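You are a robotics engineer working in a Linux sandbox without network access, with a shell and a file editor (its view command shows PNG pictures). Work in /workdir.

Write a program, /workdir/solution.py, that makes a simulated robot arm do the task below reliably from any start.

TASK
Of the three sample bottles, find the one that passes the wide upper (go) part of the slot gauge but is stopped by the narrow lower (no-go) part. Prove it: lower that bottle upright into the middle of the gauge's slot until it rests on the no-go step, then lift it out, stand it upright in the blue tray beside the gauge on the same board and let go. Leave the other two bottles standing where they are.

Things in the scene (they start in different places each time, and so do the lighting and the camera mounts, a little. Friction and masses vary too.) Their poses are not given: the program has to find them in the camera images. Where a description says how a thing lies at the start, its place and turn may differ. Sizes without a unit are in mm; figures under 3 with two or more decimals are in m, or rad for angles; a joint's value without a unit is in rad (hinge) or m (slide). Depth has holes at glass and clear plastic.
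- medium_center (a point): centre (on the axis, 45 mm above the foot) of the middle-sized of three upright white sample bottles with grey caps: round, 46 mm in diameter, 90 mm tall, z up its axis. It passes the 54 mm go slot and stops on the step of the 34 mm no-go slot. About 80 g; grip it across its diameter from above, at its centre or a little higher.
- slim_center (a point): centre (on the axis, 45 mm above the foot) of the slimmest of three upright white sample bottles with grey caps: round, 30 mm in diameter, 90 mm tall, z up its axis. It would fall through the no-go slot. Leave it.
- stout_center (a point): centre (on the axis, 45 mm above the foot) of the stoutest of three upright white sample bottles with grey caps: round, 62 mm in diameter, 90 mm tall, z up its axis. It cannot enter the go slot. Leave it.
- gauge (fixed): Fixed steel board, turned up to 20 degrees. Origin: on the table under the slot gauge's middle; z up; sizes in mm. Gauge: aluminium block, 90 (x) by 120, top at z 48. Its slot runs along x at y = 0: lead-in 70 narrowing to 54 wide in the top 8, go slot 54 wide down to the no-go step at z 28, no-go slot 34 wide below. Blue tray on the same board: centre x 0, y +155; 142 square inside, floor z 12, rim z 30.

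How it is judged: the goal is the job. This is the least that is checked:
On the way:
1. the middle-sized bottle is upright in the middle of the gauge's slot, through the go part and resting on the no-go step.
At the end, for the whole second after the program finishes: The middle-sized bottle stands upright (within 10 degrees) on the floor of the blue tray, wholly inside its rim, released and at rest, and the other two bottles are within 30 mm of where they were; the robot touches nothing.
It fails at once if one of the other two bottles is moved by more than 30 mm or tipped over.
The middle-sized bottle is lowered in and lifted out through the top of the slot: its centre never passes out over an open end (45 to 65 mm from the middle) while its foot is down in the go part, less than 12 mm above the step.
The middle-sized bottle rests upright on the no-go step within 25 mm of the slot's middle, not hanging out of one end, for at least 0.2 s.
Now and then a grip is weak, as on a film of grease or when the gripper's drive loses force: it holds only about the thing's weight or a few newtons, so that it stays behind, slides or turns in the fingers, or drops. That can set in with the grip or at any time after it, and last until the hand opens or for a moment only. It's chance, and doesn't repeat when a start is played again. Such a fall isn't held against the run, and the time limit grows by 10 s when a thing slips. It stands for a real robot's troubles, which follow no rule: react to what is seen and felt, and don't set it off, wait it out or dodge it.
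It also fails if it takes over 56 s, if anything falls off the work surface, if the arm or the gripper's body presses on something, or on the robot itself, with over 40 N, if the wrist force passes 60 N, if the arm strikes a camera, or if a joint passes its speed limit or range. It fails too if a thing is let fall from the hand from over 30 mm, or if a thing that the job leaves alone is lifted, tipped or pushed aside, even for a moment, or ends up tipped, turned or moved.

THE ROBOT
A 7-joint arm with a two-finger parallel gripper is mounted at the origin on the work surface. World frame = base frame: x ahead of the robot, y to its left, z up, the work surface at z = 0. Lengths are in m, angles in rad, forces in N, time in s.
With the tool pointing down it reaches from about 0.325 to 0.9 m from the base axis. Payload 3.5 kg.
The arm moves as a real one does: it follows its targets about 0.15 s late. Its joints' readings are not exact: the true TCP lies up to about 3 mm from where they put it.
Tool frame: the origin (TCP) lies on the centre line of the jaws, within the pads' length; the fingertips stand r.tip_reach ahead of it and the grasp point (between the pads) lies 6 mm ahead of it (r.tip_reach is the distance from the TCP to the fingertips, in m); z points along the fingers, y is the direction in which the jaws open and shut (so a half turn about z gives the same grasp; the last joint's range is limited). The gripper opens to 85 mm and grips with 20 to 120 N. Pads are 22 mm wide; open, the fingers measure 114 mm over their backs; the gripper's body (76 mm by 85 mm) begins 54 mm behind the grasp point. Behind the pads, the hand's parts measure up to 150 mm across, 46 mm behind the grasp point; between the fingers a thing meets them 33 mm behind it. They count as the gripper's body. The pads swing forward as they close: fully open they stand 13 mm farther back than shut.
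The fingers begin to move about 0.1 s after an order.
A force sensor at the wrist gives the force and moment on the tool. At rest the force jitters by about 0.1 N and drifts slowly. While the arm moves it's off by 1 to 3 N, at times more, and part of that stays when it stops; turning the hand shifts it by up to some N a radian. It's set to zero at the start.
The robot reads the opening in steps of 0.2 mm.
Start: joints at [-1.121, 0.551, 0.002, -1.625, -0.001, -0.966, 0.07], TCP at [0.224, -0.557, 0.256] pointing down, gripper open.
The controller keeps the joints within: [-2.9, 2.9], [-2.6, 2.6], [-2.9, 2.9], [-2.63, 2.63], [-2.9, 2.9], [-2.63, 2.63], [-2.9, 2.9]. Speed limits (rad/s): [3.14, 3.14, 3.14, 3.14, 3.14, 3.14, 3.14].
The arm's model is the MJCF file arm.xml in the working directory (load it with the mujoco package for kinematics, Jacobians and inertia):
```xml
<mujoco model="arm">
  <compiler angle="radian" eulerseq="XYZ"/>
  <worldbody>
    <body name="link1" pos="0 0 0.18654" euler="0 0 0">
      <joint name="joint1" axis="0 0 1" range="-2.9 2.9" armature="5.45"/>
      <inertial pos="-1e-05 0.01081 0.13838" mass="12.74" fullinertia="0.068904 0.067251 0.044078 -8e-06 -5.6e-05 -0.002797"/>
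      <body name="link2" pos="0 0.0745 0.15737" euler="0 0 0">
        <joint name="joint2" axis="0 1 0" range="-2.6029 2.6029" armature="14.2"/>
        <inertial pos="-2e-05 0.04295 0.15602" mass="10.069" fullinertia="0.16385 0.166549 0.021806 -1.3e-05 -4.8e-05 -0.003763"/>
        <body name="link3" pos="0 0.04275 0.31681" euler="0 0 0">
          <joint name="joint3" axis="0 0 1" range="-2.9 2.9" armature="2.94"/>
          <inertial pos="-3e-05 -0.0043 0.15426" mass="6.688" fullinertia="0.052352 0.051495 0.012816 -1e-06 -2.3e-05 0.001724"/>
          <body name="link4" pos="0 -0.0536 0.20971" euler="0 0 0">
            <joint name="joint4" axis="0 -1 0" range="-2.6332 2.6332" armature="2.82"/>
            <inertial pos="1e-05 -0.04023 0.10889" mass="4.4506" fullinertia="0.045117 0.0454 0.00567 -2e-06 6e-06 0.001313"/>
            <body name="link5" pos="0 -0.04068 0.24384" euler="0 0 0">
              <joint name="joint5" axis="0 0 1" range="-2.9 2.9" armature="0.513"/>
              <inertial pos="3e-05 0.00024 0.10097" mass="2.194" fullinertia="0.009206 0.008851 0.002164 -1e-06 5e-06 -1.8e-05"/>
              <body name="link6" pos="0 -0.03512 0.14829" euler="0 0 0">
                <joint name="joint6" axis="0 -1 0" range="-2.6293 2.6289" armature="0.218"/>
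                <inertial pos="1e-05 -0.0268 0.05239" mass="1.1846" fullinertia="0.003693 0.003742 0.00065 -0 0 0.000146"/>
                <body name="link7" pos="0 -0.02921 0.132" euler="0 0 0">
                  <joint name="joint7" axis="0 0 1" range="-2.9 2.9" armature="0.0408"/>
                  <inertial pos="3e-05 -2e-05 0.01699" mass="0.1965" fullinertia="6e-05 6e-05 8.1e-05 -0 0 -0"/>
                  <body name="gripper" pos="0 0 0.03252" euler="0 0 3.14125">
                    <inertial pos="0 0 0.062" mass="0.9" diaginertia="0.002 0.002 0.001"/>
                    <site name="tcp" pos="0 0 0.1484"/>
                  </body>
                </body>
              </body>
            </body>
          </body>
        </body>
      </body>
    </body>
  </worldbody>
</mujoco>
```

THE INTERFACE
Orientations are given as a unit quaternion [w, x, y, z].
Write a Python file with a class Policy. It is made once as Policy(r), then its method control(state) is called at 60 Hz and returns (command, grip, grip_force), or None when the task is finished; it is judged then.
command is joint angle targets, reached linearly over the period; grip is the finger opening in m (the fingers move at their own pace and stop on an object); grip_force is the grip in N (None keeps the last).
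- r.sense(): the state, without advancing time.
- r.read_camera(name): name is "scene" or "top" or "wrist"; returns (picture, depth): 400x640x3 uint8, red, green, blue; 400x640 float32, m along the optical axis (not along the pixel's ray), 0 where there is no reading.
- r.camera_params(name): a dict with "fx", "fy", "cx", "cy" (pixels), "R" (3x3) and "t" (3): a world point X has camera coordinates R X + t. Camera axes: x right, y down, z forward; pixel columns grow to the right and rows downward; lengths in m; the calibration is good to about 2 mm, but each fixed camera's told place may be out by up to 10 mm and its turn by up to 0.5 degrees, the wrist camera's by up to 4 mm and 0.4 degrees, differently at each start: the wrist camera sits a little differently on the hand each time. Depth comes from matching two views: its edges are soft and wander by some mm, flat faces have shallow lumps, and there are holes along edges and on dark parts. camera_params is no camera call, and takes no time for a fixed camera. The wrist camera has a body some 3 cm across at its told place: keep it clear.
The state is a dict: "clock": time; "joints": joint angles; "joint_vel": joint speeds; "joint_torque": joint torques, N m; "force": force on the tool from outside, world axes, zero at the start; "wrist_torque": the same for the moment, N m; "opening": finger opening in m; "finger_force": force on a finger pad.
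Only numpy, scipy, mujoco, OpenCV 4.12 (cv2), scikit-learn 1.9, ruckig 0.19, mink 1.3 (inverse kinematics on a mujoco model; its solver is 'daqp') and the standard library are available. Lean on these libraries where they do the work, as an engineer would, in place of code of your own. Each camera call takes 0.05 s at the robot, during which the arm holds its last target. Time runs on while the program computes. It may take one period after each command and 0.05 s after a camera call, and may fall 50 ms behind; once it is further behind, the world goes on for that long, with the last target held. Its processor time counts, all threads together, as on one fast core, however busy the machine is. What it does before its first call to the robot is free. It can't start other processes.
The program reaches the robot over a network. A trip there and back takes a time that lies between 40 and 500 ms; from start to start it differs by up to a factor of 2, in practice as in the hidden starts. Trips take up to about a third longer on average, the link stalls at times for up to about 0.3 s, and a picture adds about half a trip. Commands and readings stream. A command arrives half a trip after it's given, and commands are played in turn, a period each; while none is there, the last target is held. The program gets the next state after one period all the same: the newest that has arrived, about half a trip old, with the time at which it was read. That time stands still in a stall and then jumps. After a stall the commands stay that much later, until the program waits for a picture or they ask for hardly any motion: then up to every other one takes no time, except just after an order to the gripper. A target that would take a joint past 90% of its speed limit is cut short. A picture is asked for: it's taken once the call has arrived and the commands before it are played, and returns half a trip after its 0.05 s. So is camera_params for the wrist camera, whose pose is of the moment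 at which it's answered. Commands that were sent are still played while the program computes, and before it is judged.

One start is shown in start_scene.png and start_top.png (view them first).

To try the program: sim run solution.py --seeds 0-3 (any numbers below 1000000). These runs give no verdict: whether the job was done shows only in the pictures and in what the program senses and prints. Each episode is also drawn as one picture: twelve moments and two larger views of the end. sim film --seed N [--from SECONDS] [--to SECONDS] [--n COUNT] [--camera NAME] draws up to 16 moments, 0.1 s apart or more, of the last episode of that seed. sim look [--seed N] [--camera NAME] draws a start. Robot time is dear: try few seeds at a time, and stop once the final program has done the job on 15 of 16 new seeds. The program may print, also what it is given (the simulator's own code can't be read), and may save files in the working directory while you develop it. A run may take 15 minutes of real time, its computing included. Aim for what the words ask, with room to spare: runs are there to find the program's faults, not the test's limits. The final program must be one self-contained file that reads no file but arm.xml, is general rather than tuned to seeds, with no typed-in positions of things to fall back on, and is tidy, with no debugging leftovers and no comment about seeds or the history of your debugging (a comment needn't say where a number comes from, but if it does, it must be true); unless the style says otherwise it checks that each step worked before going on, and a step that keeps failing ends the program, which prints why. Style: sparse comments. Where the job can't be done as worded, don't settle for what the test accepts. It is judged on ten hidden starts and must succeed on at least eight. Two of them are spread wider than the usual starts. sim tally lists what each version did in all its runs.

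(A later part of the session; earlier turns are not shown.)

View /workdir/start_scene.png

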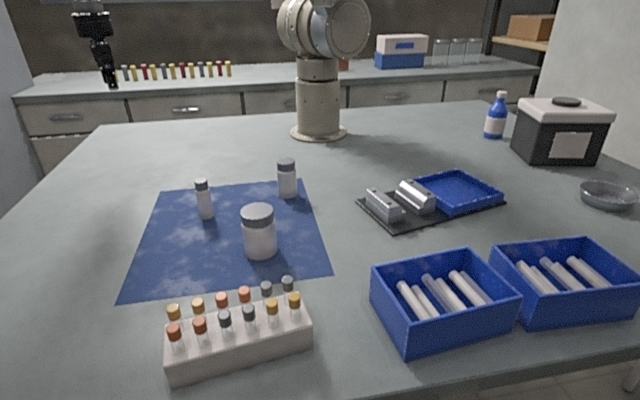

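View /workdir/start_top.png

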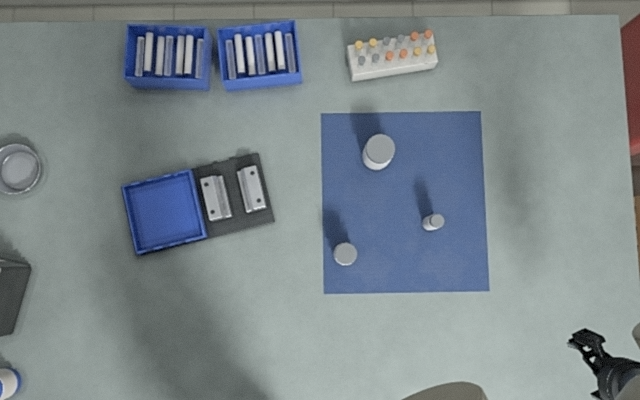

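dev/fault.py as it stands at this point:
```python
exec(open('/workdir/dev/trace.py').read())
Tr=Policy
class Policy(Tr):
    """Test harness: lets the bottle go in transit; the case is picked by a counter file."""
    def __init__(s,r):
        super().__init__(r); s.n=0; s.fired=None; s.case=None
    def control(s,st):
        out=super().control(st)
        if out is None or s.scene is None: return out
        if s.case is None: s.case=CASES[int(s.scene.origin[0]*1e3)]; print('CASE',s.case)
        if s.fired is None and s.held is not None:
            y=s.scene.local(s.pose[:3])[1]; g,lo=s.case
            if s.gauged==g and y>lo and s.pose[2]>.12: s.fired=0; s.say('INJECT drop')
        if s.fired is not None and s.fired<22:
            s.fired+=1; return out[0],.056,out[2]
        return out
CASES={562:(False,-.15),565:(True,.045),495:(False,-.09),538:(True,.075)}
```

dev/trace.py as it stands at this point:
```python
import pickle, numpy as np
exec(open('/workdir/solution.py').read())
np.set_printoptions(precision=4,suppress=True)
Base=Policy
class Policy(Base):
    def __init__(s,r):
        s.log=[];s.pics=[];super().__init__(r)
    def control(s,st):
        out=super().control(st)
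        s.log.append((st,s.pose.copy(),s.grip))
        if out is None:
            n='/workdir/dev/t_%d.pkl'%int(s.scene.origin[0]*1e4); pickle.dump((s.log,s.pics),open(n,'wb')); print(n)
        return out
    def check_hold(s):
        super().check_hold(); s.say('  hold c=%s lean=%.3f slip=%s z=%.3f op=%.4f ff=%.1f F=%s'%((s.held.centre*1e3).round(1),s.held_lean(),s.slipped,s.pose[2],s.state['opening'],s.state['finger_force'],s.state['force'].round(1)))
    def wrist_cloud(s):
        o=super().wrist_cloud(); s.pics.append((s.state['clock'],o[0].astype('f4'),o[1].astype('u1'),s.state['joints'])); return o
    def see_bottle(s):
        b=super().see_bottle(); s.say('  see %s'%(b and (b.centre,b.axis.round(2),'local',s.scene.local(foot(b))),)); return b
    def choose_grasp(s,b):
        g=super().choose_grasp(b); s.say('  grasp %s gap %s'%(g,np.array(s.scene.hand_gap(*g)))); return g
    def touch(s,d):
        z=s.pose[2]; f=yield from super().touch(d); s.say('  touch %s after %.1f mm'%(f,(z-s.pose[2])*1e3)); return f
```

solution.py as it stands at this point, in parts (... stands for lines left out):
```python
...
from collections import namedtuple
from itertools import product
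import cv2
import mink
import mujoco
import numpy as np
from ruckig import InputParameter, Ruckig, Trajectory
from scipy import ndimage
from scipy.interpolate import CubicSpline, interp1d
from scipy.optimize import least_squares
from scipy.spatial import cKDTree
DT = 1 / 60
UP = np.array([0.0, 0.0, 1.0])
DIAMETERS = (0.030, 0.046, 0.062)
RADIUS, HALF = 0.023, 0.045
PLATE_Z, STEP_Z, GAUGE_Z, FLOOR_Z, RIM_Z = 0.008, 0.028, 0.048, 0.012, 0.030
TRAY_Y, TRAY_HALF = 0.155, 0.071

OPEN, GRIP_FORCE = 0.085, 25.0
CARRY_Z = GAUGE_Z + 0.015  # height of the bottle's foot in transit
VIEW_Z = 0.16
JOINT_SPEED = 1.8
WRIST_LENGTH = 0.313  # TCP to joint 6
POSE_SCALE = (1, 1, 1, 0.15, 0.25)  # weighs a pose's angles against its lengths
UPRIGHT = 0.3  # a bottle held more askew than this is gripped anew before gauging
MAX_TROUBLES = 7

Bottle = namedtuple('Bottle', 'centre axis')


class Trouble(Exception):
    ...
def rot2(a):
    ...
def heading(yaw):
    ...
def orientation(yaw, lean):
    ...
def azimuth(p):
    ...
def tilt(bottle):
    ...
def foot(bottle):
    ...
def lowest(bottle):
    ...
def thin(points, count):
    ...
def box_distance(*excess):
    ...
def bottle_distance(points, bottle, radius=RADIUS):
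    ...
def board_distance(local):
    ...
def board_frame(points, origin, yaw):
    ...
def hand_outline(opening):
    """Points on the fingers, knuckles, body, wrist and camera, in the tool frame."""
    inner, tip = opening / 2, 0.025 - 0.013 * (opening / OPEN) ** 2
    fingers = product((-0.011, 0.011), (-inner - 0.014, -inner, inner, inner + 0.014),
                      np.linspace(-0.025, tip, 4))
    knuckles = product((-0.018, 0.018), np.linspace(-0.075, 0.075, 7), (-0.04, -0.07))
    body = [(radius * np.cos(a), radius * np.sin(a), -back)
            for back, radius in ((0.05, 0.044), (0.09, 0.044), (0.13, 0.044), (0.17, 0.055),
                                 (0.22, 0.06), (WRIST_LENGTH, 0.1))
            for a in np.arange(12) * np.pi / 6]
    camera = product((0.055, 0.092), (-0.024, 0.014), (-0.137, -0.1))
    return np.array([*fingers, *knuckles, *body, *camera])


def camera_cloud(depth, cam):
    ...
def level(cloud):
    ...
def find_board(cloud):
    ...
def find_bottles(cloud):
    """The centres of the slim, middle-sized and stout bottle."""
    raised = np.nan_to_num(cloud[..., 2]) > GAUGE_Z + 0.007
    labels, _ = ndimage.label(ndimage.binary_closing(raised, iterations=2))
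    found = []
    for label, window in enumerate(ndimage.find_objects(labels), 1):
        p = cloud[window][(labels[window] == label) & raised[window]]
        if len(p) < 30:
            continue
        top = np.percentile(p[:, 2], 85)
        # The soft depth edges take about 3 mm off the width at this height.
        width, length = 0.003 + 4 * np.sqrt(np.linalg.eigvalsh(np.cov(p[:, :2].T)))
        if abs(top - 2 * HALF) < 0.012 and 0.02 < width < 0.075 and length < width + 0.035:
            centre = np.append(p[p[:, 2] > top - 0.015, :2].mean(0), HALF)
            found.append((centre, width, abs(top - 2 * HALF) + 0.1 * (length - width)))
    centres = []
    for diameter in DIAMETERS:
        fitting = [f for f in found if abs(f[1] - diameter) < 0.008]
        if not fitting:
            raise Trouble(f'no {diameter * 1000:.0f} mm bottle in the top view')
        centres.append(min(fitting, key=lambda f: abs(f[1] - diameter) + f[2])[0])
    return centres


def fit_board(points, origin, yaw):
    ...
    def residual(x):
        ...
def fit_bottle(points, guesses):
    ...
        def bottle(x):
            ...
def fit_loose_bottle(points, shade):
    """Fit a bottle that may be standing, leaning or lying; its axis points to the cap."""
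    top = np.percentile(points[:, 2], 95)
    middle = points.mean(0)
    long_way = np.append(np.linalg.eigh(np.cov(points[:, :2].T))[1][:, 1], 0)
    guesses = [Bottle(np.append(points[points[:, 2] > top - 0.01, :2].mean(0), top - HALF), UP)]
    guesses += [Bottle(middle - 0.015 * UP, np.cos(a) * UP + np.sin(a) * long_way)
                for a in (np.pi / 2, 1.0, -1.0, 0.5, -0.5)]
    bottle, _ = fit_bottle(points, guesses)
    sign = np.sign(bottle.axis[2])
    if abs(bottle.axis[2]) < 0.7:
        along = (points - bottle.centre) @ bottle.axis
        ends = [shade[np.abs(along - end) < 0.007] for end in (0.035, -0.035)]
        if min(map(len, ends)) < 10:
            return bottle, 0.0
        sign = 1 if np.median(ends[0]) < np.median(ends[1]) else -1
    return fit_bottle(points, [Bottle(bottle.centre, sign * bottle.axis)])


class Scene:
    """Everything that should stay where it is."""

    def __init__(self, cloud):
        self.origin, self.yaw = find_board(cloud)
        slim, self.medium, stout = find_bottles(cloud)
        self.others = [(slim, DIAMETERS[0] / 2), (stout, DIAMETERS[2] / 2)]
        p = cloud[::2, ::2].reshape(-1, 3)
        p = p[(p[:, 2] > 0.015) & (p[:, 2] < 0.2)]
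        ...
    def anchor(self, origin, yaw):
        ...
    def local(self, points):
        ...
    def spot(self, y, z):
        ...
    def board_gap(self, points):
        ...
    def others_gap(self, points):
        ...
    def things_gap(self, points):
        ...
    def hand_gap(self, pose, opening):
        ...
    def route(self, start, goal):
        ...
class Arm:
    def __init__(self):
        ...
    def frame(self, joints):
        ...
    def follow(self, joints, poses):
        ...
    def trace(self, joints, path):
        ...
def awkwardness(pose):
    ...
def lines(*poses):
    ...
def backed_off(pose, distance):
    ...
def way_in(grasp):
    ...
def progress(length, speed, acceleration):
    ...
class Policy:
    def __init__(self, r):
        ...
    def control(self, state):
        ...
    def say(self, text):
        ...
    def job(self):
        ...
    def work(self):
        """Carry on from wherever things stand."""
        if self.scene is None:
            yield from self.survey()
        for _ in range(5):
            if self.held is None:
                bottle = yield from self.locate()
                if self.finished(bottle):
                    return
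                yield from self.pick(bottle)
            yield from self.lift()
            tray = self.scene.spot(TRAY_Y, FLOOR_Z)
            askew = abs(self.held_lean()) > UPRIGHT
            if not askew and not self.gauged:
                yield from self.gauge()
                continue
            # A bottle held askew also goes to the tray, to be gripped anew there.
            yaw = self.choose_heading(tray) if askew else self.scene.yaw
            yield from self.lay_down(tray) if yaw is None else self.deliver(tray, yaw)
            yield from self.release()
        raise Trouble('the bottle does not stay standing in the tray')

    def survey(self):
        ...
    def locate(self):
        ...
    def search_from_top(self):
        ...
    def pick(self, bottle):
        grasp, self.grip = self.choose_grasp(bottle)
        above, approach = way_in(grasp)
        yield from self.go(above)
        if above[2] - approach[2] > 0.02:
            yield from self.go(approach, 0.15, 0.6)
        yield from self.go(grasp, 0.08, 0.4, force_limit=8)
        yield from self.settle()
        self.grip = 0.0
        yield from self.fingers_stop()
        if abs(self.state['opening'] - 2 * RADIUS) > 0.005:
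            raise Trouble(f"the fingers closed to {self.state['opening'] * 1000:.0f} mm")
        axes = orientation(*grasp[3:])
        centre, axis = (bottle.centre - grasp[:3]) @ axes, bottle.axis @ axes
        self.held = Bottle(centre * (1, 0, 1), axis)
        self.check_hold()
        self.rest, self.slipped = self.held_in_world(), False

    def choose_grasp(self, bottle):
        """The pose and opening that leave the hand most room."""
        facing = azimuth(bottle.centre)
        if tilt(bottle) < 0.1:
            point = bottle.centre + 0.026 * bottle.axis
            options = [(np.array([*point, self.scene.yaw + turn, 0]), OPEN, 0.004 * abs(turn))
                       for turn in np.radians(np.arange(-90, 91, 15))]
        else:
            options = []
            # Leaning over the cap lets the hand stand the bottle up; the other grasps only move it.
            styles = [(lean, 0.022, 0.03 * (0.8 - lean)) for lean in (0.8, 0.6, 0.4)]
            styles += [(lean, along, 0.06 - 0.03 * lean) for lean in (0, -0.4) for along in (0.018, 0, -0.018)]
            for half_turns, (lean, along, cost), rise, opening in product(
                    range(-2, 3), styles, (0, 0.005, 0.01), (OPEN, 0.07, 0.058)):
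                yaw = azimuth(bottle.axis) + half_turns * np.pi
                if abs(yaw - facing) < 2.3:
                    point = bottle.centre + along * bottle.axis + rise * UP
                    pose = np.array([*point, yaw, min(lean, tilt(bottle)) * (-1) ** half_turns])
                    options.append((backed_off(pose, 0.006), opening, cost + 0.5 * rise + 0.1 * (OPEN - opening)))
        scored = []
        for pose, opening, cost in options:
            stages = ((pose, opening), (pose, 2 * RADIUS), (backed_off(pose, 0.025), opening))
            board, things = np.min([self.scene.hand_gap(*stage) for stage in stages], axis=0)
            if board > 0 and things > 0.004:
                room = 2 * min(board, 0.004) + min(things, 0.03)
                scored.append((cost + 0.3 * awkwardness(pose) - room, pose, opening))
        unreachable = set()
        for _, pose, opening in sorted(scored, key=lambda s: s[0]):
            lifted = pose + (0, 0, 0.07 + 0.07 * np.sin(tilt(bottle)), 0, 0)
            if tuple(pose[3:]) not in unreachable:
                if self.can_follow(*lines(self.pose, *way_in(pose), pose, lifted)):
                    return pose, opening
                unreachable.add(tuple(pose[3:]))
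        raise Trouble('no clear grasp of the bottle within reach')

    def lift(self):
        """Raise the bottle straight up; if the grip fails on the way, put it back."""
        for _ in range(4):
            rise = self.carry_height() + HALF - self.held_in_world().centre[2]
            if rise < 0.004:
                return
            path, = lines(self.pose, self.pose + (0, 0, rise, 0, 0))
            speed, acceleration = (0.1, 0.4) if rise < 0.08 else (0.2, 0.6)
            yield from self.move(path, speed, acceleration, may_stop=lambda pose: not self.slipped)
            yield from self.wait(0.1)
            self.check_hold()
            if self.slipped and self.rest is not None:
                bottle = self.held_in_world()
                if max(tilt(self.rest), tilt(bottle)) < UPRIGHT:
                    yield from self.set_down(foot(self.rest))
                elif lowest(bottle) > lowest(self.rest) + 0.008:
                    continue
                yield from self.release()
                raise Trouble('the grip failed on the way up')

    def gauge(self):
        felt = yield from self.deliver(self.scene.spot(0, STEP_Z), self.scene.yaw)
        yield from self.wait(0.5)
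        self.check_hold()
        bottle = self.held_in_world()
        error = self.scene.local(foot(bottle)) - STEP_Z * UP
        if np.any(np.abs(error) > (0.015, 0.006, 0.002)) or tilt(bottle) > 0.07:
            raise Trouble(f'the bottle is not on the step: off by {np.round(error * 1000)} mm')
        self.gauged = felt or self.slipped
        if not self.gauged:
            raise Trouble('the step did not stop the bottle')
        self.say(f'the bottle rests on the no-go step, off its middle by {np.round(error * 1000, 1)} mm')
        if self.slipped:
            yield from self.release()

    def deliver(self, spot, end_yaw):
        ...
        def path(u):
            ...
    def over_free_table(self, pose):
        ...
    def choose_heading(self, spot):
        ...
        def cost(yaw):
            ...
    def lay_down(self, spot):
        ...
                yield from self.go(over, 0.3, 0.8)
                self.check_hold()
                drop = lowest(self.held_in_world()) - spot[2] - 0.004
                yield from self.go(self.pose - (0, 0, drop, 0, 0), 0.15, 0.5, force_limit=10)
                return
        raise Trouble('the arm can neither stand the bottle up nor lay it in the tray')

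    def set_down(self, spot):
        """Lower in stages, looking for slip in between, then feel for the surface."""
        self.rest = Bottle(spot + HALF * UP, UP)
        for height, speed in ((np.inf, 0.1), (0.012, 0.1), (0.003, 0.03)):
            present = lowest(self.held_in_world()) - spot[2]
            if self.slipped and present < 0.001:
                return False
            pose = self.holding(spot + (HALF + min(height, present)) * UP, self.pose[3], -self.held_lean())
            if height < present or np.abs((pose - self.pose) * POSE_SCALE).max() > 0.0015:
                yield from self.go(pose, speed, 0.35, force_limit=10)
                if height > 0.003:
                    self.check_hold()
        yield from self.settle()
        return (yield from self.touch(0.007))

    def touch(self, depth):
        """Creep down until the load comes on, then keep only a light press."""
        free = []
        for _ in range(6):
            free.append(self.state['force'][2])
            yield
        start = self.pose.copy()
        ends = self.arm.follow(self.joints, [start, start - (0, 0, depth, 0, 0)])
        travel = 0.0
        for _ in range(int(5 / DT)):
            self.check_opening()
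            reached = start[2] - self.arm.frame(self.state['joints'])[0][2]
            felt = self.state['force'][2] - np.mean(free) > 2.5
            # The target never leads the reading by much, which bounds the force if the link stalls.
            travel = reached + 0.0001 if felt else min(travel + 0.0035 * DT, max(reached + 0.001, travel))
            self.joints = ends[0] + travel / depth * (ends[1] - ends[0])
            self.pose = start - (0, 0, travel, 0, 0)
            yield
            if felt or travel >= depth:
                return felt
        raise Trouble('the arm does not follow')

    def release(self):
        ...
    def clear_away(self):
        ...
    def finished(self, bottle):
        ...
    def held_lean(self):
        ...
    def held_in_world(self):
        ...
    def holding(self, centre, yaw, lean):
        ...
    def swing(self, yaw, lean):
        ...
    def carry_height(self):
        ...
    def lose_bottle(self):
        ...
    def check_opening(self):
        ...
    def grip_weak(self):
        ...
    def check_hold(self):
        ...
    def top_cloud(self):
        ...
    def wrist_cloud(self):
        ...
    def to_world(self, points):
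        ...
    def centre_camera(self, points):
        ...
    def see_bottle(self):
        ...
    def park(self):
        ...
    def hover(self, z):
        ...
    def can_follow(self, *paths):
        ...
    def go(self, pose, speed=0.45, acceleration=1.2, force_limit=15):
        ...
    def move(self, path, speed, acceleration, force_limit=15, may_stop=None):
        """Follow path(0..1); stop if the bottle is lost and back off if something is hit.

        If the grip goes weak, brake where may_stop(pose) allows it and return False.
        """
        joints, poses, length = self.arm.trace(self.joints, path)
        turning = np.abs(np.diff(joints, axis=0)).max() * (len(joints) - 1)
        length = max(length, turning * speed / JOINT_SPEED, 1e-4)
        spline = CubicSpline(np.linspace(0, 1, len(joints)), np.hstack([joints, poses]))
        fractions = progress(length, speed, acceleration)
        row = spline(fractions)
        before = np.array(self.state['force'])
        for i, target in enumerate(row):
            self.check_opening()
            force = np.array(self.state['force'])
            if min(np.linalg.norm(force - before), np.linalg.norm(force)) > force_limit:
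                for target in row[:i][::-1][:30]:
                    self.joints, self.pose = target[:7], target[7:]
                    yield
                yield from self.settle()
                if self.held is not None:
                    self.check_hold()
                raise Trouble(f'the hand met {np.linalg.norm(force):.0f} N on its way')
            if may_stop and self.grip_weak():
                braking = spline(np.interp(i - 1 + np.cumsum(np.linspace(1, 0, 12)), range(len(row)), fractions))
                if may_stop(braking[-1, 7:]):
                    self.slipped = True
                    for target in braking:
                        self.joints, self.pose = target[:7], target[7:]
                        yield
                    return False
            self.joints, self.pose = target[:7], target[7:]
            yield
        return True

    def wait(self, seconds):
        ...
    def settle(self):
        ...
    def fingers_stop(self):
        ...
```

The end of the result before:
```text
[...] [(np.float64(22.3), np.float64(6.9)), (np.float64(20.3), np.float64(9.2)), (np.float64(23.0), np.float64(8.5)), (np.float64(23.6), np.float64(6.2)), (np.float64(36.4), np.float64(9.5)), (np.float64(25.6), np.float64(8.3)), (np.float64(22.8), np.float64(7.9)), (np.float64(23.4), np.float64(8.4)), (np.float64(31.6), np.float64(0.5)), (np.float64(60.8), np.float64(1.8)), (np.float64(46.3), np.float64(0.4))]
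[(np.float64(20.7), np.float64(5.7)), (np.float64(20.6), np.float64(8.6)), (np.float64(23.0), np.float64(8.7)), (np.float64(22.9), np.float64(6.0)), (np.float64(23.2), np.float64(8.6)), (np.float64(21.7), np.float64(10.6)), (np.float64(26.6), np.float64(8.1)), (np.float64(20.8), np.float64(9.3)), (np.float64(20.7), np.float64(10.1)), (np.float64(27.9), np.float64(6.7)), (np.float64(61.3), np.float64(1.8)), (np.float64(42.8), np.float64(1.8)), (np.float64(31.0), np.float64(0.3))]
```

```bash
cd /workdir; python3 - <<'E'
s=open('solution.py').read()
old=s[s.index("            centre = np.append(p[p[:, 2] > top - 0.015"):s.index("    centres = []")]
s=s.replace(old,"""            centre = np.append(p[p[:, 2] > top - 0.015, :2].mean(0), HALF)
            around = cloud[tuple(slice(max(w.start - 20, 0), w.stop + 20) for w in window)]
            ring = np.abs(np.linalg.norm(around[..., :2] - centre[:2], axis=-1) - width / 2 - 0.018) < 0.007
            crowding = np.mean(around[ring, 2] > 0.02)  # tells a free-standing bottle from a racked tube
            if crowding < 0.25:
                found.append((centre, width, abs(top - 2 * HALF) + 0.05 * crowding))
""")
open('solution.py','w').write(s)
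import pickle,glob
exec(s.replace("            if crowding <","            print('%.0f:%.2f'%(width*1e3,crowding),end=' ')\n            if crowding <"))
for f in sorted(glob.glob('/workdir/dev/g_*.pkl')):
    im,d,c=pickle.load(open(f,'rb'))['top'];find_bottles(level((camera_cloud(d,c)-c['t'])@c['R']));print()
E
sed -i 's/^CASES=.*/CASES={562:(False,-.075),565:(False,-.03),495:(False,-.09),538:(True,.015)}/; s/CASES\[int(s.scene.origin\[0\]\*1e3)\]/CASES[min(CASES,key=lambda k:abs(k+.5-s.scene.origin[0]*1e3))]/' dev/fault.py
sim run dev/fault.py --seeds 0-3 | grep -v "hold c.*slip=False"
```

```text
23:0.98 23:0.98 22:0.98 21:0.98 22:0.62 21:0.59 24:0.76 25:0.73 25:0.75 24:0.55 46:0.03 30:0.02 63:0.00 
20:0.99 21:0.97 23:0.98 26:0.98 21:0.64 24:0.72 25:0.73 20:0.74 28:0.53 24:0.68 31:0.01 48:0.01 59:0.00 
20:0.99 22:0.98 21:0.98 20:0.99 21:0.62 25:0.75 23:0.76 21:0.76 23:0.75 61:0.03 45:0.02 29:0.00 
21:0.95 23:0.64 21:0.99 25:0.62 24:0.75 24:0.76 22:0.53 31:0.01 63:0.07 45:0.00 
22:1.00 20:0.98 23:0.99 24:0.62 36:0.65 26:0.72 23:0.75 23:0.52 32:0.02 61:0.03 46:0.00 
21:0.89 21:0.98 23:0.98 23:0.71 23:0.63 22:0.73 27:0.72 21:0.74 21:0.73 28:0.52 61:0.04 43:0.04 31:0.00 
seed 0: ran (35.35 s, 0.62 s of it while the program computed)
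  peaks (forces smoothed over 0.04 s; joint_speed as a share of its limit): {'wrist_N': 9.77, 'joint_speed': 0.56}
  printed:
    CASE (False, -0.075)
      5.4 s    see (array([ 0.4144, -0.1627,  0.0468]), array([ 0., -0.,  1.]), 'local', array([-0.083 , -0.2058,  0.    ]))
      5.4 s    grasp (array([ 0.4144, -0.1628,  0.0728, -0.3472,  0.    ]), 0.085) gap [0.059  0.1379]
     10.2 s  INJECT drop
     10.9 s  trouble: the bottle has left the fingers
     12.8 s    see (array([ 0.5345, -0.0044,  0.0629]), array([-0.21, -0.64,  0.74]), 'local', array([-0.0246,  0.0139,  0.0278]))
     13.2 s    see (array([ 0.5347, -0.0044,  0.063 ]), array([-0.21, -0.64,  0.74]), 'local', array([-0.0244,  0.0139,  0.0279]))
     13.2 s    grasp (array([ 0.5288, -0.0222,  0.0838, -1.8923,  0.7343]), 0.085) gap [0.0178 0.0952]
     24.9 s    touch True after 2.9 mm
     25.5 s  the bottle rests on the no-go step, off its middle by [-0.2  1.3  0.2] mm
     31.8 s    touch True after 3.1 mm
     33.9 s    see (array([0.6167, 0.1494, 0.0584]), array([ 0.  , -0.01,  1.  ]), 'local', array([0.001 , 0.1565, 0.0117]))
     33.9 s  done: the bottle was stopped by the no-go step and stands in the tray
    /workdir/dev/t_5624.pkl
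seed 1: ran (45.44 s, 0.34 s of it while the program computed)
  peaks (forces smoothed over 0.04 s; joint_speed as a share of its limit): {'wrist_N': 26.04, 'joint_speed': 0.3}
  printed:
    CASE (False, -0.03)
      5.8 s    see (array([ 0.5183, -0.2773,  0.0454]), array([-0.  , -0.01,  1.  ]), 'local', array([-0.1552, -0.3339,  0.0001]))
      5.8 s    grasp (array([ 0.5182, -0.2776,  0.0714,  0.3067,  0.    ]), 0.085) gap [0.0591 0.057 ]
     11.6 s  INJECT drop
     12.4 s    hold c=[-18.9   7.1  46.6] lean=0.011 slip=True z=0.135 op=0.0438 ff=23.7 F=[-0.   0.8  2.2]
     13.2 s    hold c=[-18.7   7.   46.8] lean=0.007 slip=True z=0.131 op=0.0436 ff=25.8 F=[ 0.2  0.9 -0.8]
     13.8 s    hold c=[-18.6   7.2  46.5] lean=0.005 slip=True z=0.127 op=0.0436 ff=28.6 F=[ 0.1  5.1 12.5]
     20.8 s  trouble: the arm does not follow
     21.8 s    hold c=[-17.7   7.2  47.1] lean=-0.022 slip=True z=0.155 op=0.0436 ff=25.9 F=[ 0.2  0.7 -0.7]
     22.4 s    hold c=[-17.8   7.   47. ] lean=-0.022 slip=True z=0.151 op=0.0436 ff=25.9 F=[ 0.4  0.8 -0.9]
     23.2 s    hold c=[-17.7   7.1  47.1] lean=-0.025 slip=True z=0.132 op=0.0436 ff=25.9 F=[ 0.7  0.6 -0.8]
     24.6 s    hold c=[-17.6   6.9  47.1] lean=-0.027 slip=True z=0.132 op=0.0436 ff=25.9 F=[ 0.2  0.8 -0.8]
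     24.6 s  trouble: the hand met 11 N on its way
     25.5 s    hold c=[-17.6   6.8  47.1] lean=-0.028 slip=True z=0.156 op=0.0436 ff=25.9 F=[ 0.3  0.5 -1.2]
     26.1 s    hold c=[-17.6   7.1  47. ] lean=-0.031 slip=True z=0.152 op=0.0436 ff=25.9 F=[ 0.8  0.6 -0.7]
     27.1 s    hold c=[-17.6   6.9  47.1] lean=-0.029 slip=True z=0.132 op=0.0436 ff=25.9 F=[ 0.4  1.  -0.7]
     28.5 s    hold c=[-17.2   7.1  47.2] lean=-0.039 slip=True z=0.132 op=0.0436 ff=25.8 F=[ 0.5  0.7 -0.6]
     28.5 s  trouble: the hand met 12 N on its way
     29.5 s    hold c=[-17.2   6.9  47.2] lean=-0.042 slip=True z=0.157 op=0.0436 ff=25.9 F=[ 0.2  0.7 -0.8]
     30.1 s    hold c=[-17.1   6.8  47.1] lean=-0.044 slip=True z=0.153 op=0.0436 ff=25.9 F=[ 0.3  0.7 -0.5]
     30.9 s    hold c=[-17.2   7.   47.2] lean=-0.039 slip=True z=0.132 op=0.0436 ff=25.9 F=[ 0.6  0.7 -0.6]
     32.3 s    hold c=[-17.    7.   47.2] lean=-0.046 slip=True z=0.132 op=0.0436 ff=25.9 F=[ 0.1  0.6 -0.5]
     32.3 s  trouble: the hand met 12 N on its way
     33.3 s    hold c=[-16.9   6.7  47.2] lean=-0.046 slip=True z=0.157 op=0.0436 ff=25.9 F=[ 0.2  0.6 -0.9]
     33.8 s    hold c=[-17.    6.9  47.2] lean=-0.047 slip=True z=0.153 op=0.0436 ff=25.9 F=[ 0.6  0.8 -0.8]
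     34.7 s    hold c=[-17.    7.   47.2] lean=-0.044 slip=True z=0.132 op=0.0436 ff=25.9 F=[ 0.1  0.6 -0.7]
     36.1 s    hold c=[-16.9   7.   47.2] lean=-0.045 slip=True z=0.132 op=0.0436 ff=25.9 F=[ 0.3  0.8 -0.8]
     36.1 s  trouble: the hand met 11 N on its way
     37.0 s    hold c=[-17.    7.1  47.2] lean=-0.048 slip=True z=0.157 op=0.0436 ff=25.9 F=[ 0.2  0.5 -0.7]
     37.6 s    hold c=[-16.9   7.   47.2] lean=-0.049 slip=True z=0.153 op=0.0436 ff=25.9 F=[ 0.5  1.  -0.6]
     38.5 s    hold c=[-16.9   7.   47.2] lean=-0.046 slip=True z=0.132 op=0.0436 ff=25.9 F=[ 0.3  0.9 -0.6]
     40.2 s    hold c=[-16.8   7.1  47.2] lean=-0.050 slip=True z=0.132 op=0.0436 ff=25.9 F=[ 0.2  0.9 -0.5]
     40.2 s  trouble: the hand met 12 N on its way
     41.1 s    hold c=[-16.8   7.1  47.2] lean=-0.049 slip=True z=0.157 op=0.0436 ff=25.9 F=[ 0.6  0.7 -0.6]
     41.7 s    hold c=[-16.8   6.9  47.2] lean=-0.050 slip=True z=0.153 op=0.0436 ff=25.9 F=[ 0.1  0.7 -0.5]
     42.6 s    hold c=[-16.8   6.9  47.3] lean=-0.048 slip=True z=0.132 op=0.0436 ff=25.9 F=[ 0.4  0.8 -0.5]
     44.0 s    hold c=[-16.9   6.8  47.3] lean=-0.048 slip=True z=0.132 op=0.0436 ff=25.9 F=[ 0.2  0.9 -0.5]
     44.0 s  trouble: the hand met 11 N on its way
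     44.0 s  giving up after 7 troubles, the last: the hand met 11 N on its way
    /workdir/dev/t_5656.pkl
seed 2: stopped at 56.00 s: out of time (56.0 s, 1.16 s of it while the program computed)
  peaks (forces smoothed over 0.04 s; joint_speed as a share of its limit): {'wrist_N': 6.06, 'joint_speed': 0.57}
  printed:
    CASE (False, -0.09)
      5.6 s    see (array([ 0.5241, -0.2922,  0.0446]), array([-0.,  0.,  1.]), 'local', array([ 0.1338, -0.3375, -0.0005]))
      5.6 s    grasp (array([ 0.5241, -0.2921,  0.0706, -0.2991,  0.    ]), 0.085) gap [0.0585 0.0473]
     11.1 s  INJECT drop
     11.9 s  trouble: the bottle has left the fingers
     13.8 s    see (array([ 0.5184, -0.102 ,  0.0231]), array([-0.24, -0.97, -0.  ]), 'local', array([ 0.0698, -0.1125,  0.023 ]))
     15.2 s    see (array([ 0.5206, -0.0999,  0.0227]), array([-0.24, -0.97, -0.  ]), 'local', array([ 0.0711, -0.1098,  0.0228]))
     15.6 s    see (array([ 0.5203, -0.1004,  0.0227]), array([-0.24, -0.97, -0.  ]), 'local', array([ 0.0708, -0.1104,  0.0227]))
     15.6 s    grasp (array([ 0.5203, -0.1004,  0.0287, -1.8095,  0.    ]), 0.085) gap [0.0166 0.0319]
     26.9 s    see (array([0.5408, 0.2169, 0.0346]), array([-0.3 , -0.95, -0.  ]), 'local', array([-0.0002,  0.199 ,  0.0347]))
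     27.4 s    see (array([0.5408, 0.2168, 0.0346]), array([-0.3 , -0.96,  0.  ]), 'local', array([-0.0003,  0.1989,  0.0345]))
     27.4 s    grasp (array([ 0.5331,  0.1917,  0.0488, -1.8705,  0.8   ]), 0.085) gap [0.0041 0.1136]
     41.0 s    touch True after 6.0 mm
     43.6 s    see (array([0.5419, 0.2181, 0.0544]), array([ 0., -0.,  1.]), 'local', array([0.0003, 0.1554, 0.0094]))
     46.2 s    see (array([0.5394, 0.2175, 0.0566]), array([-0.,  0.,  1.]), 'local', array([-0.0018,  0.154 ,  0.0116]))
     46.2 s    grasp (array([ 0.5393,  0.2176,  0.0826, -0.2991,  0.    ]), 0.085) gap [0.0428 0.2915]
     54.4 s    touch True after 3.5 mm
     55.0 s  the bottle rests on the no-go step, off its middle by [-0.2 -0.6 -0.1] mm
seed 3: ran (42.03 s, 0.92 s of it while the program computed)
  peaks (forces smoothed over 0.04 s; joint_speed as a share of its limit): {'wrist_N': 11.37, 'joint_speed': 0.57}
  printed:
    CASE (True, 0.015)
      4.8 s    see (array([ 0.6748, -0.2067,  0.046 ]), array([ 0.  , -0.01,  1.  ]), 'local', array([ 0.1278, -0.1693, -0.0002]))
      4.8 s    grasp (array([ 0.6749, -0.207 ,  0.072 ,  0.0483,  0.    ]), 0.085) gap [0.0587 0.1156]
      7.5 s    hold c=[-0.  -0.  26.1] lean=-0.001 slip=True z=0.072 op=0.0460 ff=2.3 F=[ 0.1 -0.2 -0.2]
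      8.0 s    hold c=[ 0.2  0.  25.9] lean=0.001 slip=True z=0.072 op=0.0460 ff=2.0 F=[-0.1 -0.1 -0.4]
      9.6 s  trouble: the grip failed on the way up
     10.0 s    see (array([ 0.6752, -0.2067,  0.0459]), array([-0.  , -0.01,  1.  ]), 'local', array([ 0.1283, -0.1696, -0.0004]))
     10.0 s    grasp (array([ 0.6751, -0.2069,  0.0719,  0.0483,  0.    ]), 0.085) gap [0.0586 0.1158]
     12.7 s    hold c=[-0.   0.2 25.9] lean=-0.000 slip=True z=0.072 op=0.0455 ff=25.9 F=[-0.2  0.3  1. ]
     18.7 s    touch True after 2.9 mm
     19.3 s  the bottle rests on the no-go step, off its middle by [-0.3 -0.1  0.2] mm
     20.7 s  INJECT drop
     21.4 s  trouble: the bottle has left the fingers
     23.1 s    see (array([0.5354, 0.0455, 0.0569]), array([-0.02,  0.85, -0.52]), 'local', array([0.0001, 0.0504, 0.0793]))
     24.2 s    see (array([0.5358, 0.0482, 0.0559]), array([-0.03,  0.85, -0.52]), 'local', array([0.0007, 0.0531, 0.0783]))
     24.6 s    see (array([0.5358, 0.048 , 0.056 ]), array([-0.03,  0.85, -0.52]), 'local', array([0.0006, 0.0529, 0.0783]))
     24.6 s    grasp (array([0.5351, 0.071 , 0.0486, 1.6003, 0.8   ]), 0.085) gap [0.0128 0.2583]
     38.0 s    touch True after 3.1 mm
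     40.6 s    see (array([0.531 , 0.1114, 0.0581]), array([0., 0., 1.]), 'local', array([-0.0006,  0.1547,  0.0119]))
     40.6 s  done: the bottle was stopped by the no-go step and stands in the tray
    /workdir/dev/t_5388.pkl
seed 0 drawn, picture: /workdir/pics/film_20_0.png
seed 1 drawn, picture: /workdir/pics/film_20_1.png
seed 2 drawn, picture: /workdir/pics/film_20_2.png
seed 3 drawn, picture: /workdir/pics/film_20_3.png
4 run
```

```bash
cd /workdir; sim film --seed 1 --from 11.4 --to 14 --n 8 --camera wrist; cat > dev/tl.py <<'E'
import pickle,sys,numpy as np
log,_=pickle.load(open('dev/t_%s.pkl'%sys.argv[1],'rb'))
t=np.array([l[0]['clock'] for l in log]);P=np.array([l[1] for l in log]);v=np.linalg.norm(np.diff(P*(1,1,1,.15,.25),axis=0),axis=1)*60
mv=v>.004;i=0
while i<len(mv):
    j=i
    while j<len(mv) and mv[j]==mv[i]: j+=1
    if mv[i]: print('%.1f-%.1f (%.1f)'%(t[i],t[j],t[j]-t[i]),P[j].round(3))
    i=j
E
python3 dev/tl.py 5388
```

```text
picture: /workdir/pics/part_0_1.png
0.5-2.3 (1.9) [ 0.54 -0.05  0.16  0.07  0.  ]
3.2-4.2 (0.9) [ 0.672 -0.203  0.16   0.048  0.   ]
4.9-5.4 (0.5) [ 0.675 -0.207  0.13   0.048  0.   ]
5.5-6.4 (1.0) [ 0.675 -0.207  0.072  0.048  0.   ]
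8.7-9.5 (0.8) [ 0.675 -0.207  0.16   0.048  0.   ]
10.1-10.5 (0.4) [ 0.675 -0.207  0.13   0.048  0.   ]
10.6-11.6 (1.0) [ 0.675 -0.207  0.072  0.048  0.   ]
12.7-13.7 (1.0) [ 0.675 -0.207  0.135  0.048  0.   ]
13.8-13.9 (0.0) [ 0.675 -0.207  0.135  0.048 -0.002]
14.0-15.4 (1.3) [ 0.539 -0.043  0.135  0.048 -0.002]
15.9-16.5 (0.6) [ 0.539 -0.043  0.112  0.048  0.001]
16.8-17.2 (0.4) [ 0.539 -0.043  0.103  0.048 -0.001]
18.6-18.7 (0.0) [ 0.539 -0.043  0.1    0.048 -0.001]
19.4-20.0 (0.7) [ 0.539 -0.043  0.135  0.048 -0.001]
20.2-20.2 (0.0) [ 0.539 -0.043  0.135  0.048  0.001]
20.4-21.4 (1.0) [0.532 0.108 0.135 0.048 0.001]
22.1-22.6 (0.5) [0.532 0.108 0.16  0.048 0.001]
23.1-23.7 (0.6) [0.535 0.046 0.16  0.048 0.   ]
24.9-26.2 (1.3) [0.534 0.103 0.13  1.6   0.8  ]
26.3-26.9 (0.7) [0.534 0.103 0.08  1.6   0.8  ]
27.1-27.9 (0.8) [0.535 0.071 0.049 1.6   0.8  ]
29.0-29.9 (0.9) [0.535 0.071 0.147 1.6   0.8  ]
30.4-33.1 (2.6) [ 0.539  0.043  0.175  2.04  -1.325]
33.1-33.2 (0.0) [ 0.538  0.043  0.175  2.04  -1.325]
33.2-33.9 (0.7) [ 0.535  0.106  0.175  2.04  -1.325]
34.4-35.5 (1.1) [ 0.534  0.106  0.093  2.04  -1.326]
35.8-36.2 (0.4) [ 0.535  0.106  0.083  2.04  -1.324]
37.9-38.0 (0.0) [ 0.535  0.106  0.08   2.04  -1.324]
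38.7-39.4 (0.7) [ 0.559  0.058  0.094  2.04  -1.324]
39.5-40.2 (0.8) [ 0.559  0.058  0.16   2.04  -1.324]
```

View /workdir/pics/part_0_1.png

View /workdir/pics/film_20_3.png

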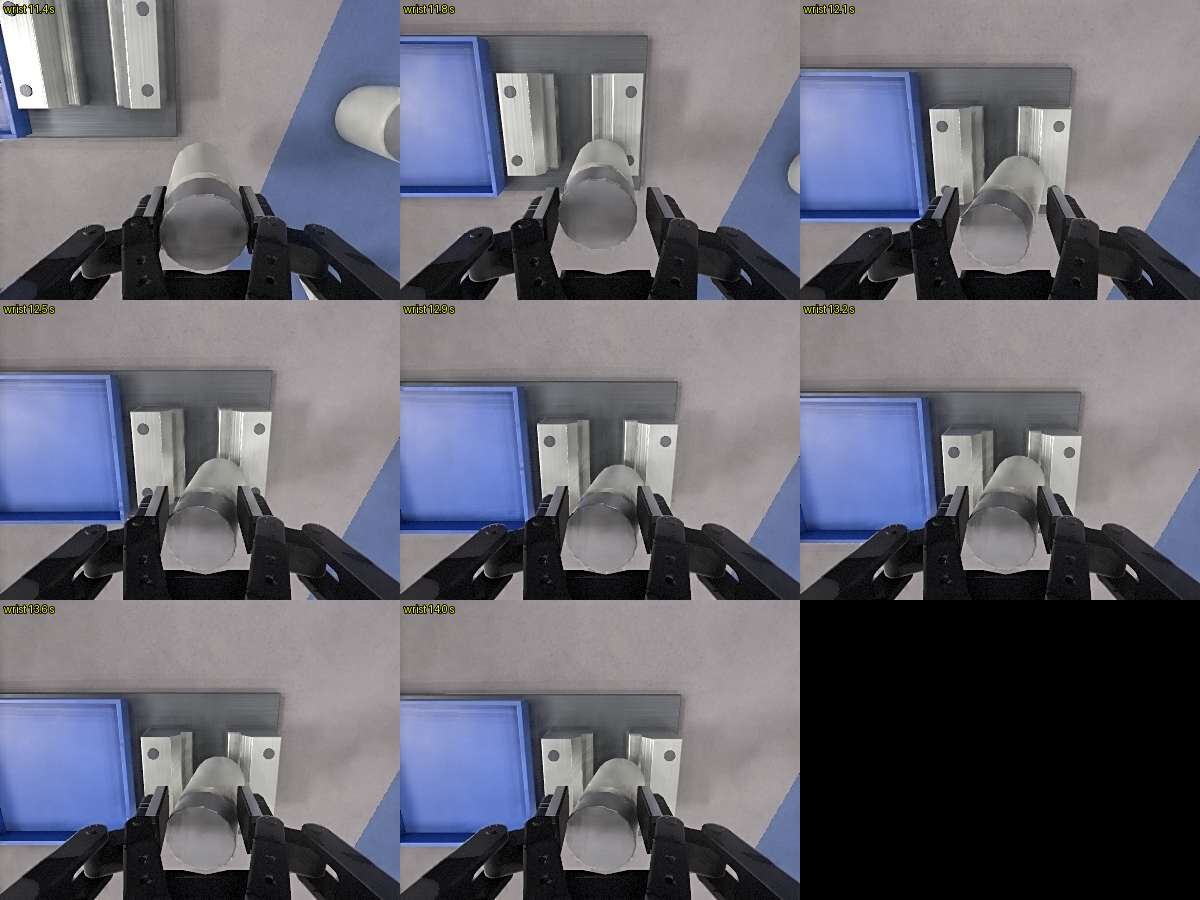

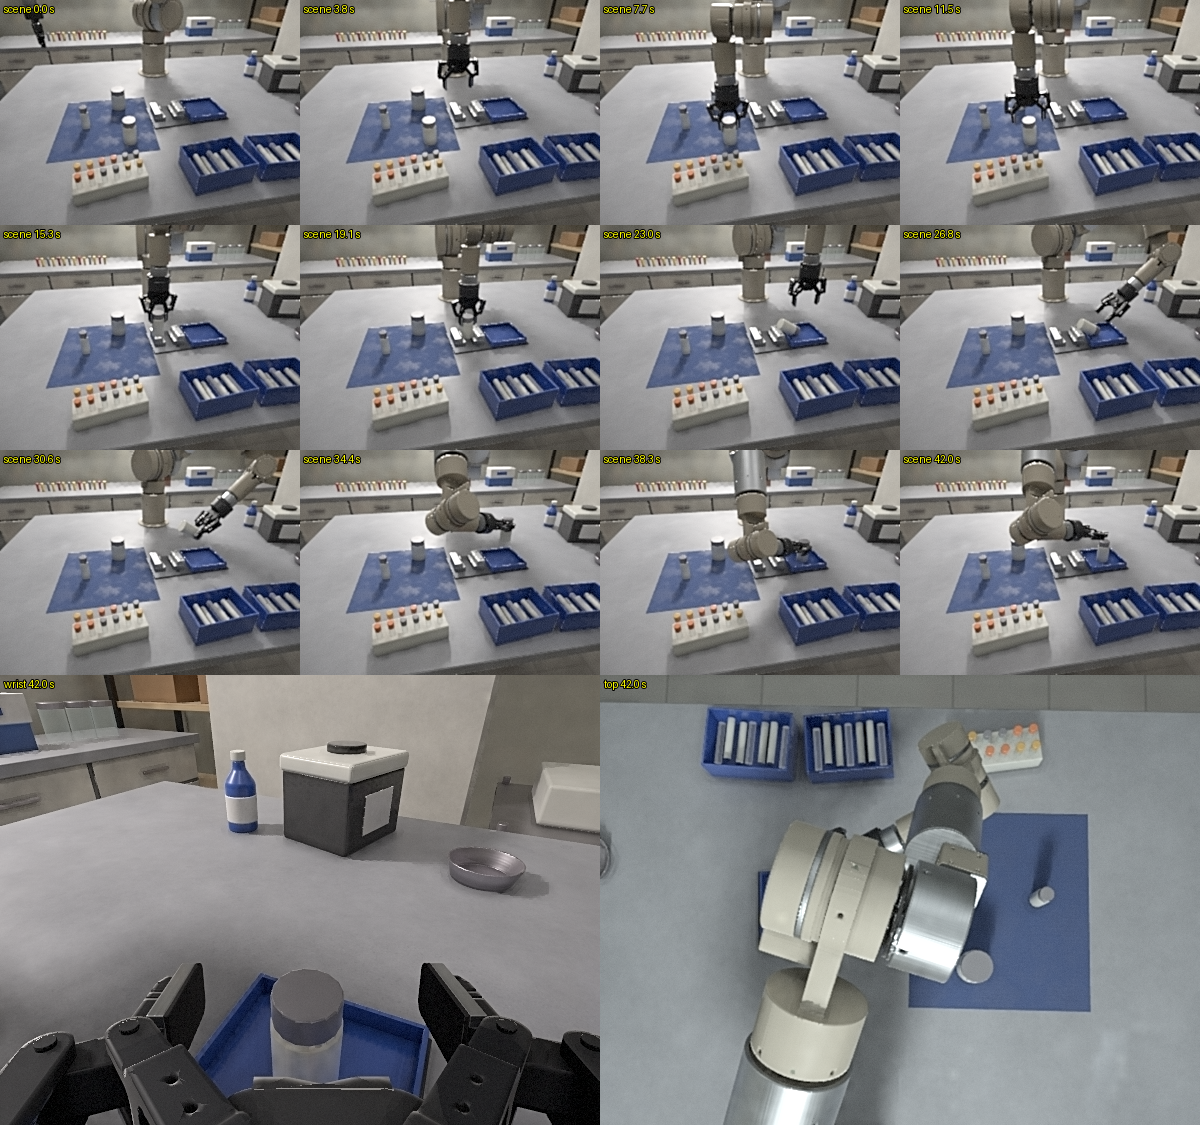

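```bash
cd /workdir; python3 - <<'E'
s=open('solution.py').read()
def sub(a,b):
    global s
    assert s.count(a)==1,(s.count(a),a)
    s=s.replace(a,b)
def block(a,b,new):
    global s
    i=s.index(a);j=s.index(b,i);s=s[:i]+new+s[j:]
sub('''def rot2(''','''class Knock(Trouble):
    """The hand or the bottle ran into something."""


def rot2(''')
block("    sign = np.sign(bottle.axis[2])","\n\nclass Scene",'''    axis = bottle.axis * np.sign(bottle.axis[2])
    along = (points - bottle.centre) @ axis
    ends = [shade[np.abs(along - end) < 0.006] for end in (0.033, -0.033)]
    if min(map(len, ends)) >= 10:
        # The cap is the darker end; a nearly upright bottle gets the benefit of the doubt.
        if np.median(ends[0]) > np.median(ends[1]) * (1.0 if axis[2] < 0.9 else 1.4):
            axis = -axis
    elif axis[2] < 0.7:
        return bottle, 0.0
    return fit_bottle(points, [Bottle(bottle.centre, axis)])
''')
sub("(0.22, 0.06), (WRIST_LENGTH, 0.1))","(0.22, 0.06), (0.27, 0.08), (WRIST_LENGTH, 0.1), (0.36, 0.1))")
sub("""            styles += [(lean, along, 0.06 - 0.03 * lean) for lean in (0, -0.4) for along in (0.018, 0, -0.018)]
""","""            styles += [(lean, along, 0.06 + 0.03 * abs(lean)) for lean in (0, -0.4) for along in (0.018, 0, -0.018)]
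            styles += [(0.8, -0.026, 0.06)]
""")
sub("""        for pose, opening, cost in options:
""","""        for pose, opening, cost in options:
            if bottle_distance(pose[:3] + PALM @ orientation(*pose[3:]).T, bottle).min() < 0:
                continue
""")
sub("POSE_SCALE = ","PALM = np.array([(-0.044, 0, -0.05), (-0.012, 0, -0.028), (0.012, 0, -0.028), (0.044, 0, -0.05)])\nPOSE_SCALE = ")
sub("""            raise Trouble(f'the bottle is not on the step""","""            yield from self.release()
            raise Trouble(f'the bottle is not on the step""")
block("    def set_down(self","        start = self.pose.copy()\n        ends",'''    def set_down(self, spot):
        """Lower in stages, looking for slip in between, then feel for the surface."""
        self.rest = Bottle(spot + HALF * UP, UP)
        hanging = self.state['force'][2]
        for height, speed in ((np.inf, 0.1), (0.012, 0.12), (0.003, 0.03)):
            present = lowest(self.held_in_world()) - spot[2]
            if self.slipped and present < 0.001:
                return False
            pose = self.holding(spot, self.pose[3], -self.held_lean())
            base = Bottle(spot, orientation(*pose[3:]) @ self.held.axis)
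            pose[:3] += spot - foot(base) + (min(height, present) + foot(base)[2] - lowest(base)) * UP
            if height < present or np.abs((pose - self.pose) * POSE_SCALE).max() > 0.0015:
                try:
                    yield from self.go(pose, speed, 0.35, force_limit=8)
                except Knock:
                    if lowest(self.held_in_world()) > spot[2] + 0.025:
                        raise
                    self.slipped = True
                    return False
                if height > 0.003:
                    self.check_hold()
        yield from self.settle()
        return (yield from self.touch(0.008, hanging))

    def touch(self, depth, hanging):
        """Creep down until the load comes on, then keep only a light press."""
        readings = []
        for _ in range(4):
            readings.append(self.state['force'][2])
            yield
        threshold = min(np.mean(readings) + 2.5, hanging + 6)
''')
sub("self.state['force'][2] - np.mean(free) > 2.5","self.state['force'][2] > threshold")
block("                for target in row[:i][::-1][:30]:","            if may_stop and",'''                contact = np.abs(row[:i + 1, :7] - self.state['joints']).max(1).argmin()
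                for target in row[max(contact - 3, 0):i][::-2]:
                    self.joints, self.pose = target[:7], target[7:]
                    yield
                yield from self.settle()
                if self.held is not None:
                    self.check_hold()
                raise Knock(f'the hand met {np.linalg.norm(force):.0f} N on its way')
''')
sub("row[max(contact - 3, 0):i][::-2]","row[max(contact - 3, 0):i][::-1]")
sub("self.go(grasp, 0.08, 0.4, force_limit=8)","self.go(grasp, 0.08, 0.5, force_limit=8)")
open('solution.py','w').write(s)
E
sed -i 's/def touch(s,d)/def touch(s,d,h)/; s/touch(d)/touch(d,h)/' dev/trace.py dev/mock.py
OMP_NUM_THREADS=1 python3 dev/mock.py | grep -v " slot " | grep -v done| cut -c1-200
cat > dev/shade.py <<'E'
import sys,pickle,glob,numpy as np
src=open('solution.py').read().replace("        # The cap is the darker","        print('  ',axis.round(2),len(ends[0]),len(ends[1]),round(np.median(ends[0])/np.median(ends[1]),2))\n        # The cap is the darker")
exec(src)
Ds=[pickle.load(open(f,'rb')) for f in sorted(glob.glob('dev/g_*.pkl'))]
Ss=[Scene(level((camera_cloud(D['top'][1],D['top'][2])-D['top'][2]['t'])@D['top'][2]['R'])) for D in Ds]
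class R:
    def sense(s): return Ds[0]['s']
    def camera_params(s,n): return Ds[0][n][2]
for f in glob.glob('dev/t_*.pkl'):
    log,pics=pickle.load(open(f,'rb'));p=Policy(R());print(f)
    p.state={'joints':pics[0][3]};pos=p.arm.frame(pics[0][3])[0];sc=min(Ss,key=lambda s:np.linalg.norm(s.origin[:2]-pos[:2]))
    P=pics[0][1].astype(float);p.centre_camera(P);sc.anchor(*fit_board(p.to_world(P[P[:,2]>.04]),sc.origin,sc.yaw));p.scene=sc
    T=np.array([l[0]['clock'] for l in log])
    for t,P,sh,q in pics[1:]:
        if log[np.abs(T-t).argmin()][0]['opening']<.055: continue
        p.state={'joints':q};p.wrist_cloud=lambda:(P.astype(float),sh.astype(float));p.see_bottle()
E
OMP_NUM_THREADS=1 python3 dev/shade.py
```

```text
82 table [0.498 0.269 0.023] -1.73 t=4.6 v=1.1 [0.116 0.028] [1.121 0.625 0.005 2.234 0.004 0.965 0.713] trouble: no clear grasp of the bottle within reach False
144 table [ 0.495 -0.303  0.023] -2.56 t=3.6 v=0.7 [0.148 0.063] [1.121 0.644 0.004 1.804 0.003 0.965 0.545] trouble: no clear grasp of the bottle within reach False
Counter({('table', True): 94, ('tray', True): 48, ('slot', False): 46, ('table', False): 2, ('slot', True): 2}) [30.7   35.628 42.883] [1.344 1.443 0.727 2.545 1.931 2.217 2.853]
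dev/t_5658.pkl
   [ 0.3  -0.93  0.21] 274 223 1.29
   [ 0.3  -0.93  0.21] 268 215 1.29
   [-0. -0.  1.] 50 15 0.81
dev/t_5624.pkl
   [ 0. -0.  1.] 36 11 0.75
   [-0.21 -0.64  0.74] 272 126 1.47
   [-0.21 -0.64  0.74] 276 133 1.46
dev/t_5387.pkl
   [ 0.   -0.01  1.  ] 33 10 0.87
dev/t_5388.pkl
   [ 0.   -0.01  1.  ] 38 10 0.81
   [-0.   -0.01  1.  ] 44 10 0.81
   [ 0.03 -0.83  0.55] 334 198 1.5
   [ 0.03 -0.84  0.55] 289 171 1.53
   [ 0.04 -0.84  0.55] 289 171 1.55
dev/t_5386.pkl
   [-0.04  1.    0.  ] 220 235 0.66
   [-0.04  1.    0.  ] 223 231 0.67
   [-0. -0.  1.] 38 14 0.86
dev/t_5623.pkl
   [-0.   -0.01  1.  ] 103 59 0.63
dev/t_4957.pkl
   [0.28 0.96 0.03] 223 211 1.55
   [0.29 0.96 0.03] 210 193 1.5
   [0.28 0.96 0.03] 206 200 1.47
   [0.29 0.96 0.03] 207 199 1.46
   [0.28 0.96 0.03] 203 200 1.49
   [0.28 0.96 0.03] 205 197 1.49
   [0.28 0.96 0.03] 207 205 1.5
   [0.28 0.96 0.03] 208 208 1.5
   [0.28 0.96 0.03] 208 199 1.46
   [0.28 0.96 0.03] 209 198 1.48
   [0.28 0.96 0.03] 208 199 1.5
dev/t_5656.pkl
```

View /workdir/pics/film_20_0.png

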